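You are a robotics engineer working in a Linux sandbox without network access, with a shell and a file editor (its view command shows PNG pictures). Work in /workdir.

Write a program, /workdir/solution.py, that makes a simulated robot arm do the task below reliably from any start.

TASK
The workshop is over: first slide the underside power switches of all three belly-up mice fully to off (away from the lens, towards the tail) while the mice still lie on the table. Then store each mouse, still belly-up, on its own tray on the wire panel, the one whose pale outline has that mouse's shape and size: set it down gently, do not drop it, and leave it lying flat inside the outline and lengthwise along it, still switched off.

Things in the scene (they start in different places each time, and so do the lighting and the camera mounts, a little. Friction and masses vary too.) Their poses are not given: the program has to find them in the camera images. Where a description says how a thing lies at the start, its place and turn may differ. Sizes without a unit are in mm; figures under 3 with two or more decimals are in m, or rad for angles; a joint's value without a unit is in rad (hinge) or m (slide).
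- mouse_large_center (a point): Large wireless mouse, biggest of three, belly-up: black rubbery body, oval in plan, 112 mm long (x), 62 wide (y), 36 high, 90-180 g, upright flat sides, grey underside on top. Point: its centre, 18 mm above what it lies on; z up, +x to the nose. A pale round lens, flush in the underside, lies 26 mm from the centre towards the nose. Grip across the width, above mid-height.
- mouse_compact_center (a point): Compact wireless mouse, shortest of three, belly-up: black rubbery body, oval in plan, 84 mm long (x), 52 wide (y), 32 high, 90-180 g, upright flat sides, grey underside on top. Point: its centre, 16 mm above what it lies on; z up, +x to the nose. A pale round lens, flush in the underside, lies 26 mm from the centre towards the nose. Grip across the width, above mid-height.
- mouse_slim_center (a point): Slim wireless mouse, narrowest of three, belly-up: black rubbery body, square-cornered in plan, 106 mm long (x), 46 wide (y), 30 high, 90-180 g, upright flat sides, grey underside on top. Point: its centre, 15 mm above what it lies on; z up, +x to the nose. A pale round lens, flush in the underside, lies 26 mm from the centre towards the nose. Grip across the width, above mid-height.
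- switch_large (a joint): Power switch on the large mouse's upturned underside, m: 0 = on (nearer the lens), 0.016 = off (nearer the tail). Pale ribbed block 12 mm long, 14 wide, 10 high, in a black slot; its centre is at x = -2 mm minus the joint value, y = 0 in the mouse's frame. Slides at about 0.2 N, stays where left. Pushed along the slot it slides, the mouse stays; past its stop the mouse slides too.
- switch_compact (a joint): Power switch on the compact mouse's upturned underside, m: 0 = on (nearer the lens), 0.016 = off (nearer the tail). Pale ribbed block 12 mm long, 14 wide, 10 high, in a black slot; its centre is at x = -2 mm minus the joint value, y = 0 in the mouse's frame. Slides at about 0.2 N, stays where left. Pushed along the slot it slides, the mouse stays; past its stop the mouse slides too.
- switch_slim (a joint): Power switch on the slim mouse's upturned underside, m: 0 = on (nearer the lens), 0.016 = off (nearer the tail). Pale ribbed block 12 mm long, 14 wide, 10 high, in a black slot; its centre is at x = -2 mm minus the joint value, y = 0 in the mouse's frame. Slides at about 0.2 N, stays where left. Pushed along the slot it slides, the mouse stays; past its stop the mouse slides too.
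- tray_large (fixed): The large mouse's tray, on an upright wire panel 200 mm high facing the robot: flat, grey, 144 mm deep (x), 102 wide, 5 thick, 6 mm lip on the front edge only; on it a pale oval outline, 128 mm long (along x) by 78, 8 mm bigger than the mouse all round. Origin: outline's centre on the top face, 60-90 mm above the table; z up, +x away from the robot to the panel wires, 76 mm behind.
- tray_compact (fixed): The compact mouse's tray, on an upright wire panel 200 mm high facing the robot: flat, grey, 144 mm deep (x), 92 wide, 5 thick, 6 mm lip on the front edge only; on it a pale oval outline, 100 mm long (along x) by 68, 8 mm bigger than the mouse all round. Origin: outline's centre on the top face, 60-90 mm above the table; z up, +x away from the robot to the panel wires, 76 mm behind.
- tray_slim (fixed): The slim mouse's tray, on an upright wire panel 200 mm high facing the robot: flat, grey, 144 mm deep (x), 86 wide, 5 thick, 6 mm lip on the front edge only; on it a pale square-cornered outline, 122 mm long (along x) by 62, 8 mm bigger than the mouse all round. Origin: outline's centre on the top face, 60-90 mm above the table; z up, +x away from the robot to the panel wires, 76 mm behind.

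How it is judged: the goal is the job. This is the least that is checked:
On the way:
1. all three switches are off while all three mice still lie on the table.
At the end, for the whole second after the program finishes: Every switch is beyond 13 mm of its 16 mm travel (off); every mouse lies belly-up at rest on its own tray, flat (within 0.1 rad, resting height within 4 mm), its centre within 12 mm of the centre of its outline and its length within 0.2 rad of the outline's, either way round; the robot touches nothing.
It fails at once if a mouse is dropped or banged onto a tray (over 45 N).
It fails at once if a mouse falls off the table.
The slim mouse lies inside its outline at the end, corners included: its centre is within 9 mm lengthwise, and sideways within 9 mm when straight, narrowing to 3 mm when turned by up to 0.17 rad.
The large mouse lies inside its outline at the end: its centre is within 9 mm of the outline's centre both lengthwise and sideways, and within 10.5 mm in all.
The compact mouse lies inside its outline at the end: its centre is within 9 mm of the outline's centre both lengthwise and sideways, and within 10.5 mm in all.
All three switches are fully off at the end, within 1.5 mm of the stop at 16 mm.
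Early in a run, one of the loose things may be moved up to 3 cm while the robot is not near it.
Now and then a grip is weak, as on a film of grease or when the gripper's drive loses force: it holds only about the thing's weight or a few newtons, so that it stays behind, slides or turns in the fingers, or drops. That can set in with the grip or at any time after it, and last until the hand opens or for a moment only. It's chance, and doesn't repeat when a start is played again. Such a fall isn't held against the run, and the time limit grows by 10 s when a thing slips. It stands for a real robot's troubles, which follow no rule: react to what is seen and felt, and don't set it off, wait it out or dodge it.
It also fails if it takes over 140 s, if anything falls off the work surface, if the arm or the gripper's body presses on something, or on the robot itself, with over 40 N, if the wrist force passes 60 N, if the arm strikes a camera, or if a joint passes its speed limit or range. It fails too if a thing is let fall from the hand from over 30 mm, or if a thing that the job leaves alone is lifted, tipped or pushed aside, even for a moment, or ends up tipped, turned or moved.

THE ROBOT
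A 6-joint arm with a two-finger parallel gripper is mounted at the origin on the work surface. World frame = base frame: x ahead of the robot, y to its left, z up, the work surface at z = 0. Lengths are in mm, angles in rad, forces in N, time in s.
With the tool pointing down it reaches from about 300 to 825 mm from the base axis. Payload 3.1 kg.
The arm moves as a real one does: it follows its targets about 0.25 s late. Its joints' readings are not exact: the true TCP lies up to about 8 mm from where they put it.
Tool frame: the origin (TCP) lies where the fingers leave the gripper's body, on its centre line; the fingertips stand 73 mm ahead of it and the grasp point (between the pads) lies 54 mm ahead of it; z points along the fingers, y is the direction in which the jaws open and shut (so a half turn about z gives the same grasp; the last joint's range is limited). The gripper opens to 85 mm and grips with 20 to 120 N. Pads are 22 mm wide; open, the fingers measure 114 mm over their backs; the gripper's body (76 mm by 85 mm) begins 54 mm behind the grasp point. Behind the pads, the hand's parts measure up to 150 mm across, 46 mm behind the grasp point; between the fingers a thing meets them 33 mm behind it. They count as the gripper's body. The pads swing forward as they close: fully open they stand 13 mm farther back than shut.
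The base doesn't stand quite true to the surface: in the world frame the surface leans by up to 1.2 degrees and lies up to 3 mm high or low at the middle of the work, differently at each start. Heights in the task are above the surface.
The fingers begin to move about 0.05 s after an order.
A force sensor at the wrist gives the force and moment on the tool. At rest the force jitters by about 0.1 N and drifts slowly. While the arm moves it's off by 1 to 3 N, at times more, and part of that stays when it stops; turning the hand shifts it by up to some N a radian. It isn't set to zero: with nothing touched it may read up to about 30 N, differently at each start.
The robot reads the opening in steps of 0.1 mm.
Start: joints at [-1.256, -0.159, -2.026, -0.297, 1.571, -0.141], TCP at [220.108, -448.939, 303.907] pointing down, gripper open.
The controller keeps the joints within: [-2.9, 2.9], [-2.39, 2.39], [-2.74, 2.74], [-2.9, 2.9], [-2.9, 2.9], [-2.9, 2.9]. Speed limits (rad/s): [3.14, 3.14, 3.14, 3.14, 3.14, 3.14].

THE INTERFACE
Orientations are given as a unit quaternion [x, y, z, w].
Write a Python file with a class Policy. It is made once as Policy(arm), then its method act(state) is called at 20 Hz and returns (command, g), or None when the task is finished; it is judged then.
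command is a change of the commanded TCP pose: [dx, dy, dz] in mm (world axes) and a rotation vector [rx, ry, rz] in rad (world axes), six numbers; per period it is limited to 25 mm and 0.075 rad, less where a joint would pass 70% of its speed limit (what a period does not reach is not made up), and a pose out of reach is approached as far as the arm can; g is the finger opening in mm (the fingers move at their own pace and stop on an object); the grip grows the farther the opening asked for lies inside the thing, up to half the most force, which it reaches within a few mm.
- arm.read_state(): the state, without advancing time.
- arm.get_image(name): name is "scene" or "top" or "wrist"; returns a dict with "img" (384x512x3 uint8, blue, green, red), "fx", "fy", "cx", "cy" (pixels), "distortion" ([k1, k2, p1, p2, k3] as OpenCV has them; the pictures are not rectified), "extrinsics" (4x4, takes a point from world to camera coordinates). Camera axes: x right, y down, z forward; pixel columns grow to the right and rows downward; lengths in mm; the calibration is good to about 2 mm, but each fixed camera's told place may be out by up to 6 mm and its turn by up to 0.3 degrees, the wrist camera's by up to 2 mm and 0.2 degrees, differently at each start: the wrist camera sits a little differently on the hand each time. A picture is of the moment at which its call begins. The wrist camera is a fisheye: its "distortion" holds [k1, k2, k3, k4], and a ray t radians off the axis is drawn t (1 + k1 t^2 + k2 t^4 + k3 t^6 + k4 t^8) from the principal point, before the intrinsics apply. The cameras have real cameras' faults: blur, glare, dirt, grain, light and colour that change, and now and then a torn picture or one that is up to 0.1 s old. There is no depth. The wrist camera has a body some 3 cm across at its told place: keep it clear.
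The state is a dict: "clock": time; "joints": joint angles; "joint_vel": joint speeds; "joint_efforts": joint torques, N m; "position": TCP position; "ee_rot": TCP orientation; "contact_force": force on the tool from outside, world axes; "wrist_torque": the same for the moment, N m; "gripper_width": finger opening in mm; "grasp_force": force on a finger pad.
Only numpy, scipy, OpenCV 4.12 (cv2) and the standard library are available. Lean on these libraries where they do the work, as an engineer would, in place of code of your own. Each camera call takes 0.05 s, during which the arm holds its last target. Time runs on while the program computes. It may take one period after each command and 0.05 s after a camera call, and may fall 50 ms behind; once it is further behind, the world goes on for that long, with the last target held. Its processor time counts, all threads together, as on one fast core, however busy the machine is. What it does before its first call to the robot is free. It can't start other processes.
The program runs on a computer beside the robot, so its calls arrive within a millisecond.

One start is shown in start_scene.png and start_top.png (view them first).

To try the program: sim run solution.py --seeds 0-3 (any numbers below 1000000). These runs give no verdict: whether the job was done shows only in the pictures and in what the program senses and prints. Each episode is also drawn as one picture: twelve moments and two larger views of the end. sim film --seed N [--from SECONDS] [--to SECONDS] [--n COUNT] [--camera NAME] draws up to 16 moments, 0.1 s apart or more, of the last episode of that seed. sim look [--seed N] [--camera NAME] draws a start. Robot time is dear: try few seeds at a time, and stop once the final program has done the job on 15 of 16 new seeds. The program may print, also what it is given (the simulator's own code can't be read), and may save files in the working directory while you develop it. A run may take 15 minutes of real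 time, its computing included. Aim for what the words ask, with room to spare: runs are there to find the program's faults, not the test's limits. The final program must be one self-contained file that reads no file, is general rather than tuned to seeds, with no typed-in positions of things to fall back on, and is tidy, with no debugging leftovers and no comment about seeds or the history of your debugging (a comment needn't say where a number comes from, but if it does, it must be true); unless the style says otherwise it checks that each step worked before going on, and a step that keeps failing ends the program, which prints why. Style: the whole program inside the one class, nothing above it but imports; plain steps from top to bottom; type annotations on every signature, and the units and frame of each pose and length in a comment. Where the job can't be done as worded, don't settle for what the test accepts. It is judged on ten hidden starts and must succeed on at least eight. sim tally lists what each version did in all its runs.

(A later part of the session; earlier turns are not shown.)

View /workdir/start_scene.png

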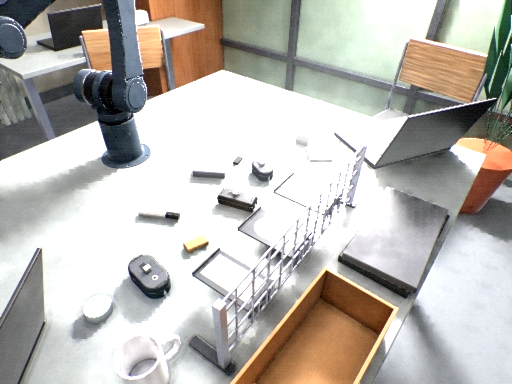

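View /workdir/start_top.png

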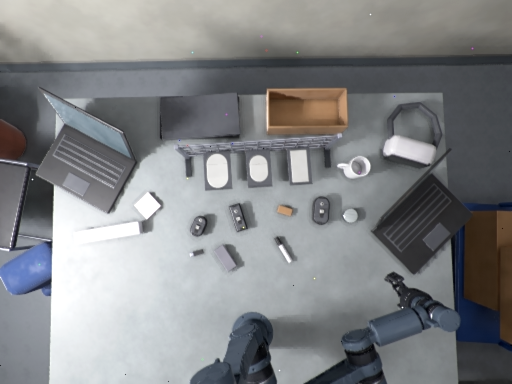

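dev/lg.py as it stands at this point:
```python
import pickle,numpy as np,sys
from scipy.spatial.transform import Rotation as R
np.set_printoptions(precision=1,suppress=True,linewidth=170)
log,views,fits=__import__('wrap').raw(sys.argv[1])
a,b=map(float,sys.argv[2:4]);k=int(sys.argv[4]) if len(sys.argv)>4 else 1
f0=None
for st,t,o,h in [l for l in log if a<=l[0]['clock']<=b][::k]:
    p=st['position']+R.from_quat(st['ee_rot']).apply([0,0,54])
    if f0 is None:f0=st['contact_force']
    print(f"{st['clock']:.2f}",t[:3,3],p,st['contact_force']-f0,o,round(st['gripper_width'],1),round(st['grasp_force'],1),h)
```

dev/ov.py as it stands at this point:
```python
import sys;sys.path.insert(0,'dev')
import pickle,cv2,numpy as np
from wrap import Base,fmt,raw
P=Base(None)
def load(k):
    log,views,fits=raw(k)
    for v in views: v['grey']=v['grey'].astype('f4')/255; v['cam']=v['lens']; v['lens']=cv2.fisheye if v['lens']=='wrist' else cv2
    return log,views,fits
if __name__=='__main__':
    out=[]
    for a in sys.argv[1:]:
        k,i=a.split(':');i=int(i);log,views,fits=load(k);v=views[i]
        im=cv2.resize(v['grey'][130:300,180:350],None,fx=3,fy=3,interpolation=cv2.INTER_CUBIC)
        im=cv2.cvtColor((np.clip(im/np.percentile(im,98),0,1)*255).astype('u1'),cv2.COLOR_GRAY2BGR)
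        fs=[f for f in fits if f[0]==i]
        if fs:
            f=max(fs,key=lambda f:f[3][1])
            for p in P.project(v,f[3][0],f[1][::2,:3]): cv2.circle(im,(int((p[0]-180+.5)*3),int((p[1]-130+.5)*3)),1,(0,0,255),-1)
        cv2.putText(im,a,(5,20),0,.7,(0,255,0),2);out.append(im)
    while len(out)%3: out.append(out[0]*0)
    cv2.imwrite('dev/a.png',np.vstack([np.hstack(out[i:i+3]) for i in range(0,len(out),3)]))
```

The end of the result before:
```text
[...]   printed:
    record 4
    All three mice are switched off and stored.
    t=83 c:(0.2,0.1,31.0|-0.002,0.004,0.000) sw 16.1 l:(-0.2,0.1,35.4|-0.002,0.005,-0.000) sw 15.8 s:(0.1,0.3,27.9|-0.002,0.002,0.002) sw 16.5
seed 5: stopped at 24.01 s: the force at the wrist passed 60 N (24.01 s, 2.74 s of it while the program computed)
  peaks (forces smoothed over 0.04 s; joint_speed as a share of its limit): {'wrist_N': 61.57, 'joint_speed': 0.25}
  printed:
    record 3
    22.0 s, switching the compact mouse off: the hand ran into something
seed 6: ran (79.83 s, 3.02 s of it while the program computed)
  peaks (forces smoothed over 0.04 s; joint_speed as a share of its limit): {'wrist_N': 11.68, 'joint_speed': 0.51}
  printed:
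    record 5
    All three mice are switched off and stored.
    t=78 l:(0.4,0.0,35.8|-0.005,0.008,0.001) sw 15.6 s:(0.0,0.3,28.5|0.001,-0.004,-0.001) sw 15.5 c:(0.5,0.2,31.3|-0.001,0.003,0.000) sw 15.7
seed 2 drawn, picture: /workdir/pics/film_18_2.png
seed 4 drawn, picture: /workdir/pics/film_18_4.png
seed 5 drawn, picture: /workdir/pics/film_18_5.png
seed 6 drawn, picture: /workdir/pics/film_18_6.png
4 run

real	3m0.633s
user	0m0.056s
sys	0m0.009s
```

```bash
cd /workdir; cat dev/runs/3.txt; python3 dev/lg.py 3 20.5 24.1; head -12 dev/runs/6.txt; python3 dev/lg.py 6 7 10; sim film --seed 5 --from 19 --to 24 --n 12 --camera wrist; python3 dev/ov.py 3:4 3:5 3:6
```

View /workdir/pics/film_18_5.png

```text
0.1 measuring the slim tray
5.0   fit v1 [0.84, 0.9, 0.84, 0.68, 0.52] (618.5,-194.4,65.6|0.016,-0.005,0.006) sup 1.00  
5.0 measuring the large tray
6.6   fit v2 [0.54, 0.74, 0.86, 0.81, 0.65] (615.2,-40.2,77.3|0.021,0.001,0.001) sup 1.00  
6.6 measuring the compact tray
8.2   fit v3 [0.64, 0.81, 0.91, 0.89, 0.75] (612.5,114.0,78.6|0.016,0.001,0.000) sup 1.00  
10.5   fit v4 [0.74, 0.33, 0.32] (405.9,228.2,37.0|0.437,0.001,0.000) sup 0.97  
10.5   switch 1.7
10.5 switching the large mouse off
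13.5   touch after 5.8
17.2   fit v5 [0.44, 0.76] (405.4,227.4,36.9|0.442,-0.002,-0.000) sup 0.96  
17.2   switch 15.7
20.6   fit v6 [0.45, 0.32] (520.7,-10.8,29.0|-0.051,0.001,0.001) sup 0.79  
20.6   switch 3.0
20.6 switching the compact mouse off
23.2   fit v7 [0.45, 0.32] (520.3,-10.6,28.9|-0.052,0.000,-0.000) sup 0.66  
23.2   switch 2.4
20.54 [490.   -0.2 107. ] [489.9   0.2 107.1] [0. 0. 0.] 75.0 75.0 0.0 None
20.59 [490.   -0.2 107. ] [489.9   0.  107.1] [ 0.   0.  -0.1] 75.0 75.0 0.0 None
20.86 [491.8  -0.5 105.7] [489.9  -0.3 107.1] [-0.1 -0.1 -0.1] 0.0 75.0 0.0 None
20.91 [496.9  -1.8 102.1] [489.9  -0.3 106.9] [-0.1 -0.4  0.4] 0.0 69.2 0.0 None
20.96 [504.   -3.6  97. ] [489.8  -0.2 106.1] [ 0.2 -0.4  1.4] 0.0 62.1 0.0 None
21.01 [512.2  -5.7  91.2] [489.7  -0.2 103.5] [-0.8  0.   0.5] 0.0 54.9 0.0 None
21.06 [520.4  -7.9  85.4] [491.9  -0.6 100.8] [-1.2 -0.1  0.7] 0.0 47.2 0.0 None
21.11 [527.6  -9.7  80.3] [496.4  -1.3  98.3] [-0.1  0.8  2. ] 0.0 39.5 0.0 None
21.16 [532.6 -11.   76.7] [501.6  -2.6  94.8] [-0.  -0.3  1. ] 0.0 31.9 0.0 None
21.21 [534.5 -11.5  75.4] [507.4  -4.2  90.8] [ 0.4 -0.1  1. ] 0.0 24.2 0.0 None
21.26 [534.5 -11.5  75.4] [513.   -5.8  86.7] [1.1 0.8 1. ] 0.0 16.7 0.0 None
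21.31 [534.5 -11.5  75.4] [517.9  -7.1  83. ] [2.1 0.9 0.8] 0.0 9.2 0.0 None
21.36 [534.5 -11.5  75.4] [521.7  -8.2  80. ] [2.  1.4 0.3] 0.0 1.7 0.0 None
21.41 [534.5 -11.5  75.4] [524.7  -9.   77.7] [0.7 0.3 0.6] 0.0 0.0 0.0 None
21.46 [534.5 -11.5  75.4] [527.1  -9.7  76.5] [ 0.4 -0.3 -0.8] 0.0 0.0 0.0 None
21.51 [534.5 -11.5  75.4] [529.  -10.1  75.8] [-13.6   1.8   7.1] 0.0 0.0 5.9 None
21.56 [521.3  -8.1  82. ] [529.3 -10.3  74.6] [-15.7   2.6   7.3] 0.0 -0.0 6.1 None
21.61 [521.3  -8.1  82. ] [529.4 -10.4  74.1] [-10.5   1.1   3.2] 0.0 0.0 4.1 None
21.66 [521.3  -8.1  82. ] [529.2 -10.4  74.3] [-5.3  0.9 -1.4] 0.0 0.0 2.9 None
21.71 [521.3  -8.1  82. ] [528.5 -10.4  75.7] [-0.8  0.1 -1.2] 0.0 0.0 0.4 None
21.76 [521.3  -8.1  82. ] [527.4 -10.4  77.5] [ 0.4 -0.9  0.7] 0.0 0.0 0.0 None
21.81 [521.3  -8.1  82. ] [526.  -10.2  78.6] [0.6 0.5 0. ] 0.0 0.0 0.0 None
21.86 [521.3  -8.1  82. ] [524.8 -10.1  79.5] [ 0.3 -0.   0.1] 0.0 0.0 0.0 None
21.91 [521.3  -8.1  82. ] [523.9 -10.   80.3] [-0.   0.1  0. ] 0.0 0.0 0.0 None
21.96 [521.3  -8.1  82. ] [523.2  -9.9  80.8] [-0.  -0.1 -0. ] 0.0 0.0 0.0 None
22.01 [521.3  -8.1  82. ] [522.7  -9.9  81.3] [-0.2 -0.3 -0.1] 0.0 0.0 0.0 None
22.06 [520.7  -8.3  84.4] [522.4  -9.8  81.6] [-0.1 -0.1 -0.3] 75.0 0.0 0.0 None
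22.11 [519.2  -8.7  90.8] [522.1  -9.8  82. ] [ 0.3  0.4 -0.7] 75.0 5.9 0.0 None
22.16 [517.1  -9.3  99.5] [521.9  -9.8  83.2] [ 0.2  0.2 -0.7] 75.0 13.3 0.0 None
22.21 [514.9  -9.9 109. ] [521.2  -9.7  85. ] [ 1.1  0.2 -0.5] 75.0 20.8 0.0 None
22.26 [512.8 -10.4 117.8] [520.1  -9.5  88.2] [0.  0.5 0.3] 75.0 28.3 0.0 None
22.31 [511.3 -10.8 124.1] [519.1  -9.3  93.4] [-0.2  0.4 -1.3] 75.0 35.8 0.0 None
22.36 [510.7 -11.  126.6] [518.   -9.1  99.7] [-0.3  1.3  0.3] 75.0 43.2 0.0 None
22.41 [510.7 -11.  126.6] [516.8  -8.9 106.4] [0.5 0.4 1. ] 75.0 50.7 0.0 None
22.46 [510.7 -11.  126.6] [515.8  -9.  112.5] [-0.   0.2  0.4] 75.0 58.1 0.0 None
22.51 [510.7 -11.  126.6] [514.8  -9.2 117.2] [-0.9 -1.2  0.1] 75.0 65.3 0.0 None
22.56 [510.7 -11.  126.6] [513.8  -9.3 120.6] [ 0.3 -1.2  0.3] 75.0 72.3 0.0 None
22.61 [510.7 -11.  126.6] [513.   -9.6 122.7] [-0.3 -0.1  0.2] 75.0 74.9 0.0 None
22.66 [510.7 -11.  126.6] [512.3  -9.9 124. ] [-0.2  0.2  0. ] 75.0 75.0 0.0 None
22.71 [510.7 -11.  126.6] [511.7 -10.3 124.8] [-0.2  0.3 -0.1] 75.0 75.0 0.0 None
22.76 [510.7 -11.  126.6] [511.4 -10.4 125.4] [ 0.3 -0.1  0. ] 75.0 75.0 0.0 None
22.81 [510.7 -11.  126.6] [511.1 -10.6 125.7] [ 0.   0.1 -0.2] 75.0 75.0 0.0 None
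22.86 [510.7 -11.  126.6] [510.9 -10.8 125.9] [-0.1  0.2 -0.4] 75.0 75.0 0.0 None
22.91 [510.7 -11.  126.6] [510.8 -11.  126.1] [-0.2  0.1 -0.3] 75.0 75.0 0.0 None
22.96 [510.7 -11.  126.6] [510.7 -11.1 126.2] [-0.2  0.2 -0.4] 75.0 75.0 0.0 None
23.01 [510.7 -11.  126.6] [510.7 -11.2 126.3] [ 0.1  0.1 -0.5] 75.0 75.0 0.0 None
23.06 [510.7 -11.  126.6] [510.6 -11.2 126.3] [ 0.1  0.  -0.4] 75.0 75.0 0.0 None
23.11 [510.7 -11.  126.6] [510.6 -11.3 126.4] [ 0.1 -0.  -0.5] 75.0 75.0 0.0 None
23.16 [510.7 -11.  126.6] [510.6 -11.3 126.4] [-0.3  0.  -0.4] 75.0 75.0 0.0 None
23.44 [511.6 -11.3 124.2] [510.6 -11.3 126.5] [-0.  -0.1 -0.3] 0.0 75.0 0.0 None
23.49 [514.4 -11.3 118.4] [510.6 -11.3 126.5] [-0.1  0.  -0.3] 0.0 69.2 0.0 None
23.54 [518.3 -11.3 110.3] [510.6 -11.3 126.5] [-0.8  0.1  0.2] 0.0 62.1 0.0 None
23.59 [522.7 -11.3 100.9] [510.7 -11.3 124.6] [-2.1 -0.7  0.7] 0.0 54.9 0.0 None
23.64 [527.1 -11.3  91.5] [511.  -11.3 120.1] [-2.7 -0.6 -0.7] 0.0 47.2 0.0 None
23.69 [531.  -11.3  83.3] [512.8 -11.7 115. ] [-1.9 -0.3 -1. ] 0.0 39.5 0.0 None
23.74 [533.7 -11.3  77.5] [515.7 -12.2 109.3] [-1.8  0.2 -1.1] 0.0 31.9 0.0 None
23.79 [534.8 -11.3  75.3] [518.9 -12.8 102.7] [-0.9 -0.4 -1.6] 0.0 24.2 0.0 None
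23.84 [534.8 -11.3  75.3] [521.8 -13.   96. ] [ 0.1  0.3 -1.8] 0.0 16.7 0.0 None
23.89 [534.8 -11.3  75.3] [524.3 -13.2  90. ] [-0.9  1.6 -0.5] 0.0 9.2 0.0 None
23.94 [534.8 -11.3  75.3] [526.3 -13.1  85.3] [-4.7 -0.9  2.3] 0.0 1.7 2.0 None
23.99 [534.8 -11.3  75.3] [527.3 -12.6  83.8] [-61.8   6.6  47.7] 0.0 0.1 30.6 None
0.1 measuring the large tray
5.9   fit v1 [0.91, 0.87, 0.7, 0.52, 0.43] (624.2,-147.0,61.7|0.024,0.001,0.001) sup 1.00  
5.9 measuring the slim tray
7.4   fit v2 [0.74, 0.88, 0.9, 0.79, 0.62] (620.2,7.3,71.5|0.023,-0.000,0.002) sup 1.00  
7.4 measuring the compact tray
9.7   fit v3 [0.93, 0.93, 0.83, 0.66, 0.55] (616.5,161.6,63.5|0.024,0.001,-0.000) sup 1.00  
11.9   fit v4 [0.65, 0.29, 0.29] (439.5,273.5,36.2|0.345,0.003,0.000) sup 0.92  
11.9   switch 2.2
11.9 switching the large mouse off
14.7   touch after 5.1
18.5   fit v5 [0.43, 0.76] (436.0,272.2,37.0|0.346,-0.000,0.001) sup 0.92  
18.5   switch 15.7
7.03 [599.   3. 180.] [600.6   0.4 179.7] [0. 0. 0.] 85.0 85.0 0.0 None
7.08 [599.   3. 180.] [600.3   1.4 179.8] [-0.1 -0.3  0.2] 85.0 85.0 0.0 None
7.13 [599.   3. 180.] [600.    2.  179.9] [ 0.4 -0.5  0.1] 85.0 85.0 0.0 None
7.18 [599.   3. 180.] [599.8   2.4 179.9] [ 0.  -0.6  0.1] 85.0 85.0 0.0 None
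7.23 [599.   3. 180.] [599.7   2.6 180. ] [-0.1 -0.6  0.2] 85.0 85.0 0.0 None
7.28 [599.   3. 180.] [599.6   2.7 180. ] [-0.2 -0.7  0.2] 85.0 85.0 0.0 None
7.33 [599.   3. 180.] [599.5   2.8 180. ] [-0.1 -0.5 -0.1] 85.0 85.0 0.0 None
7.38 [599.   3. 180.] [599.4   2.9 180. ] [-0.1 -0.5 -0. ] 85.0 85.0 0.0 None
7.43 [599.   3. 180.] [599.4   3.  180.1] [-0.1 -0.7  0.1] 85.0 85.0 0.0 None
7.63 [599.3   6.  180. ] [599.3   3.2 180. ] [-0.  -0.6 -0.1] 85.0 85.0 0.0 None
7.68 [599.1  14.4 180. ] [599.3   3.3 180. ] [ 0.  -1.1  0.1] 85.0 85.0 0.0 None
7.73 [598.8  27.1 180. ] [599.2   3.9 180. ] [-0.2 -1.  -0.4] 85.0 85.0 0.0 None
7.78 [598.5  42.9 180. ] [599.2   5.3 180. ] [-0.8 -0.8 -0.5] 85.0 85.0 0.0 None
7.83 [598.   60.9 180. ] [599.2   7.4 180.1] [-0.5 -2.3 -0.2] 85.0 85.0 0.0 None
7.88 [597.6  80.  180. ] [598.9  11.1 180.1] [-0.5 -3.2  0.8] 85.0 85.0 0.0 None
7.93 [597.1  99.  180. ] [598.4  23.4 180.1] [-1.1 -1.  -0.3] 85.0 85.0 0.0 None
7.98 [596.7 117.  180. ] [597.7  36.2 180.1] [-0.9 -0.1  1.3] 85.0 85.0 0.0 None
8.03 [596.4 132.9 180. ] [596.9  50.2 179.9] [-0.8 -0.9  0.5] 85.0 85.0 0.0 None
8.08 [596.1 145.6 180. ] [596.8  66.  180.2] [-0.6  0.2  1. ] 85.0 85.0 0.0 None
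8.13 [595.9 153.9 180. ] [596.9  82.  180.9] [ 0.2 -0.4  1. ] 85.0 85.0 0.0 None
8.18 [595.8 157.  180. ] [596.9  98.1 181.6] [ 0.2 -2.   1.4] 85.0 85.0 0.0 None
8.23 [595.8 157.  180. ] [596.4 114.2 182.1] [ 0.5 -0.7  0.5] 85.0 85.0 0.0 None
8.28 [595.8 157.  180. ] [595.  130.8 182.1] [-3.2 14.1 -0.2] 85.0 85.0 0.0 None
8.33 [595.5 133.  181.3] [594.8 137.9 182. ] [ 0.2 -0.6  0.6] 85.0 85.0 0.0 None
8.38 [595.3 120.8 181.9] [594.3 143.7 181.8] [ 0.1  2.4 -0.2] 85.0 85.0 0.0 None
8.43 [595.3 120.8 181.9] [594.3 143.6 181.7] [ 0.1 -0.7 -0.1] 85.0 85.0 0.0 None
8.48 [595.3 120.8 181.9] [594.8 140.7 181.3] [ 0.4 -0.5 -0.4] 85.0 85.0 0.0 None
8.53 [595.3 120.8 181.9] [595.7 136.5 181.2] [1.3 0.1 0.1] 85.0 85.0 0.0 None
8.58 [595.3 120.8 181.9] [596.7 132.4 181.7] [ 0.9 -1.2 -1. ] 85.0 85.0 0.0 None
8.63 [595.3 120.8 181.9] [597.  128.8 182.1] [ 0.6 -1.  -0.2] 85.0 85.0 0.0 None
8.68 [595.3 120.8 181.9] [596.9 126.  182. ] [ 0.3 -0.4 -0.1] 85.0 85.0 0.0 None
8.73 [595.3 120.8 181.9] [596.7 123.9 181.9] [ 0.9 -1.  -0.8] 85.0 85.0 0.0 None
8.78 [595.3 120.8 181.9] [596.4 122.6 181.7] [-0.  -0.9 -0.2] 85.0 85.0 0.0 None
8.83 [594.3 123.4 181.8] [596.1 122.  181.6] [-0.2 -0.8  0.1] 85.0 85.0 0.0 None
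8.88 [591.6 130.  181.4] [595.8 121.6 181.7] [ 0.1 -0.7  0. ] 85.0 85.0 0.0 None
8.93 [588.1 138.6 181. ] [595.4 121.8 181.7] [ 0.1 -0.3 -0.1] 85.0 85.0 0.0 None
8.98 [584.6 147.1 180.5] [594.8 122.2 181.6] [ 0.  -1.   0.2] 85.0 85.0 0.0 None
9.03 [581.9 153.7 180.1] [593.7 123.3 181.2] [-0.1 -0.8 -0.1] 85.0 85.0 0.0 None
9.08 [580.8 156.4 180. ] [592.3 124.4 180.7] [ 1.2 -7.5 -0.2] 85.0 85.0 0.0 None
9.13 [580.8 156.4 180. ] [589.6 131.9 180.1] [ 0.4 -1.7 -1.3] 85.0 85.0 0.0 None
9.18 [580.8 156.4 180. ] [586.8 139.7 179.7] [ 1.2 -0.3 -1.4] 85.0 85.0 0.0 None
9.23 [580.8 156.4 180. ] [584.1 147.5 179.3] [ 0.9  0.4 -1.2] 85.0 85.0 0.0 None
9.28 [580.8 156.4 180. ] [582.2 153.5 179.4] [-0.2 -0.9 -0. ] 85.0 85.0 0.0 None
9.33 [580.8 156.4 180. ] [581.9 154.2 179.6] [ 0.4 -1.   0.1] 85.0 85.0 0.0 None
9.38 [580.8 156.4 180. ] [581.4 155.3 179.6] [-0.1 -0.6  0.3] 85.0 85.0 0.0 None
9.43 [580.8 156.4 180. ] [580.9 156.6 179.6] [0.8 0.1 0.5] 85.0 85.0 0.0 None
9.48 [580.8 156.4 180. ] [580.7 157.  179.7] [-0.1 -0.5 -0.2] 85.0 85.0 0.0 None
9.53 [580.8 156.4 180. ] [580.7 156.9 179.7] [ 0.2 -0.9 -0. ] 85.0 85.0 0.0 None
9.58 [580.8 156.4 180. ] [580.6 157.  179.8] [ 0.1 -0.6 -0.1] 85.0 85.0 0.0 None
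9.63 [580.8 156.4 180. ] [580.6 156.9 179.8] [-0.  -0.9 -0. ] 85.0 85.0 0.0 None
9.68 [580.8 156.4 180. ] [580.6 156.8 179.8] [ 0.1 -0.6  0.1] 85.0 85.0 0.0 None
9.73 [580.8 156.4 180. ] [580.6 156.8 179.8] [ 0.  -0.9 -0. ] 85.0 85.0 0.0 None
9.93 [578.8 158.2 179.4] [580.6 156.7 179.9] [-0.  -0.7 -0.1] 75.0 85.0 0.0 None
9.98 [573.9 162.4 178.4] [580.6 156.7 179.9] [-0.  -0.5  0.2] 75.0 79.5 0.0 None
picture: /workdir/pics/part_3_5.png
```

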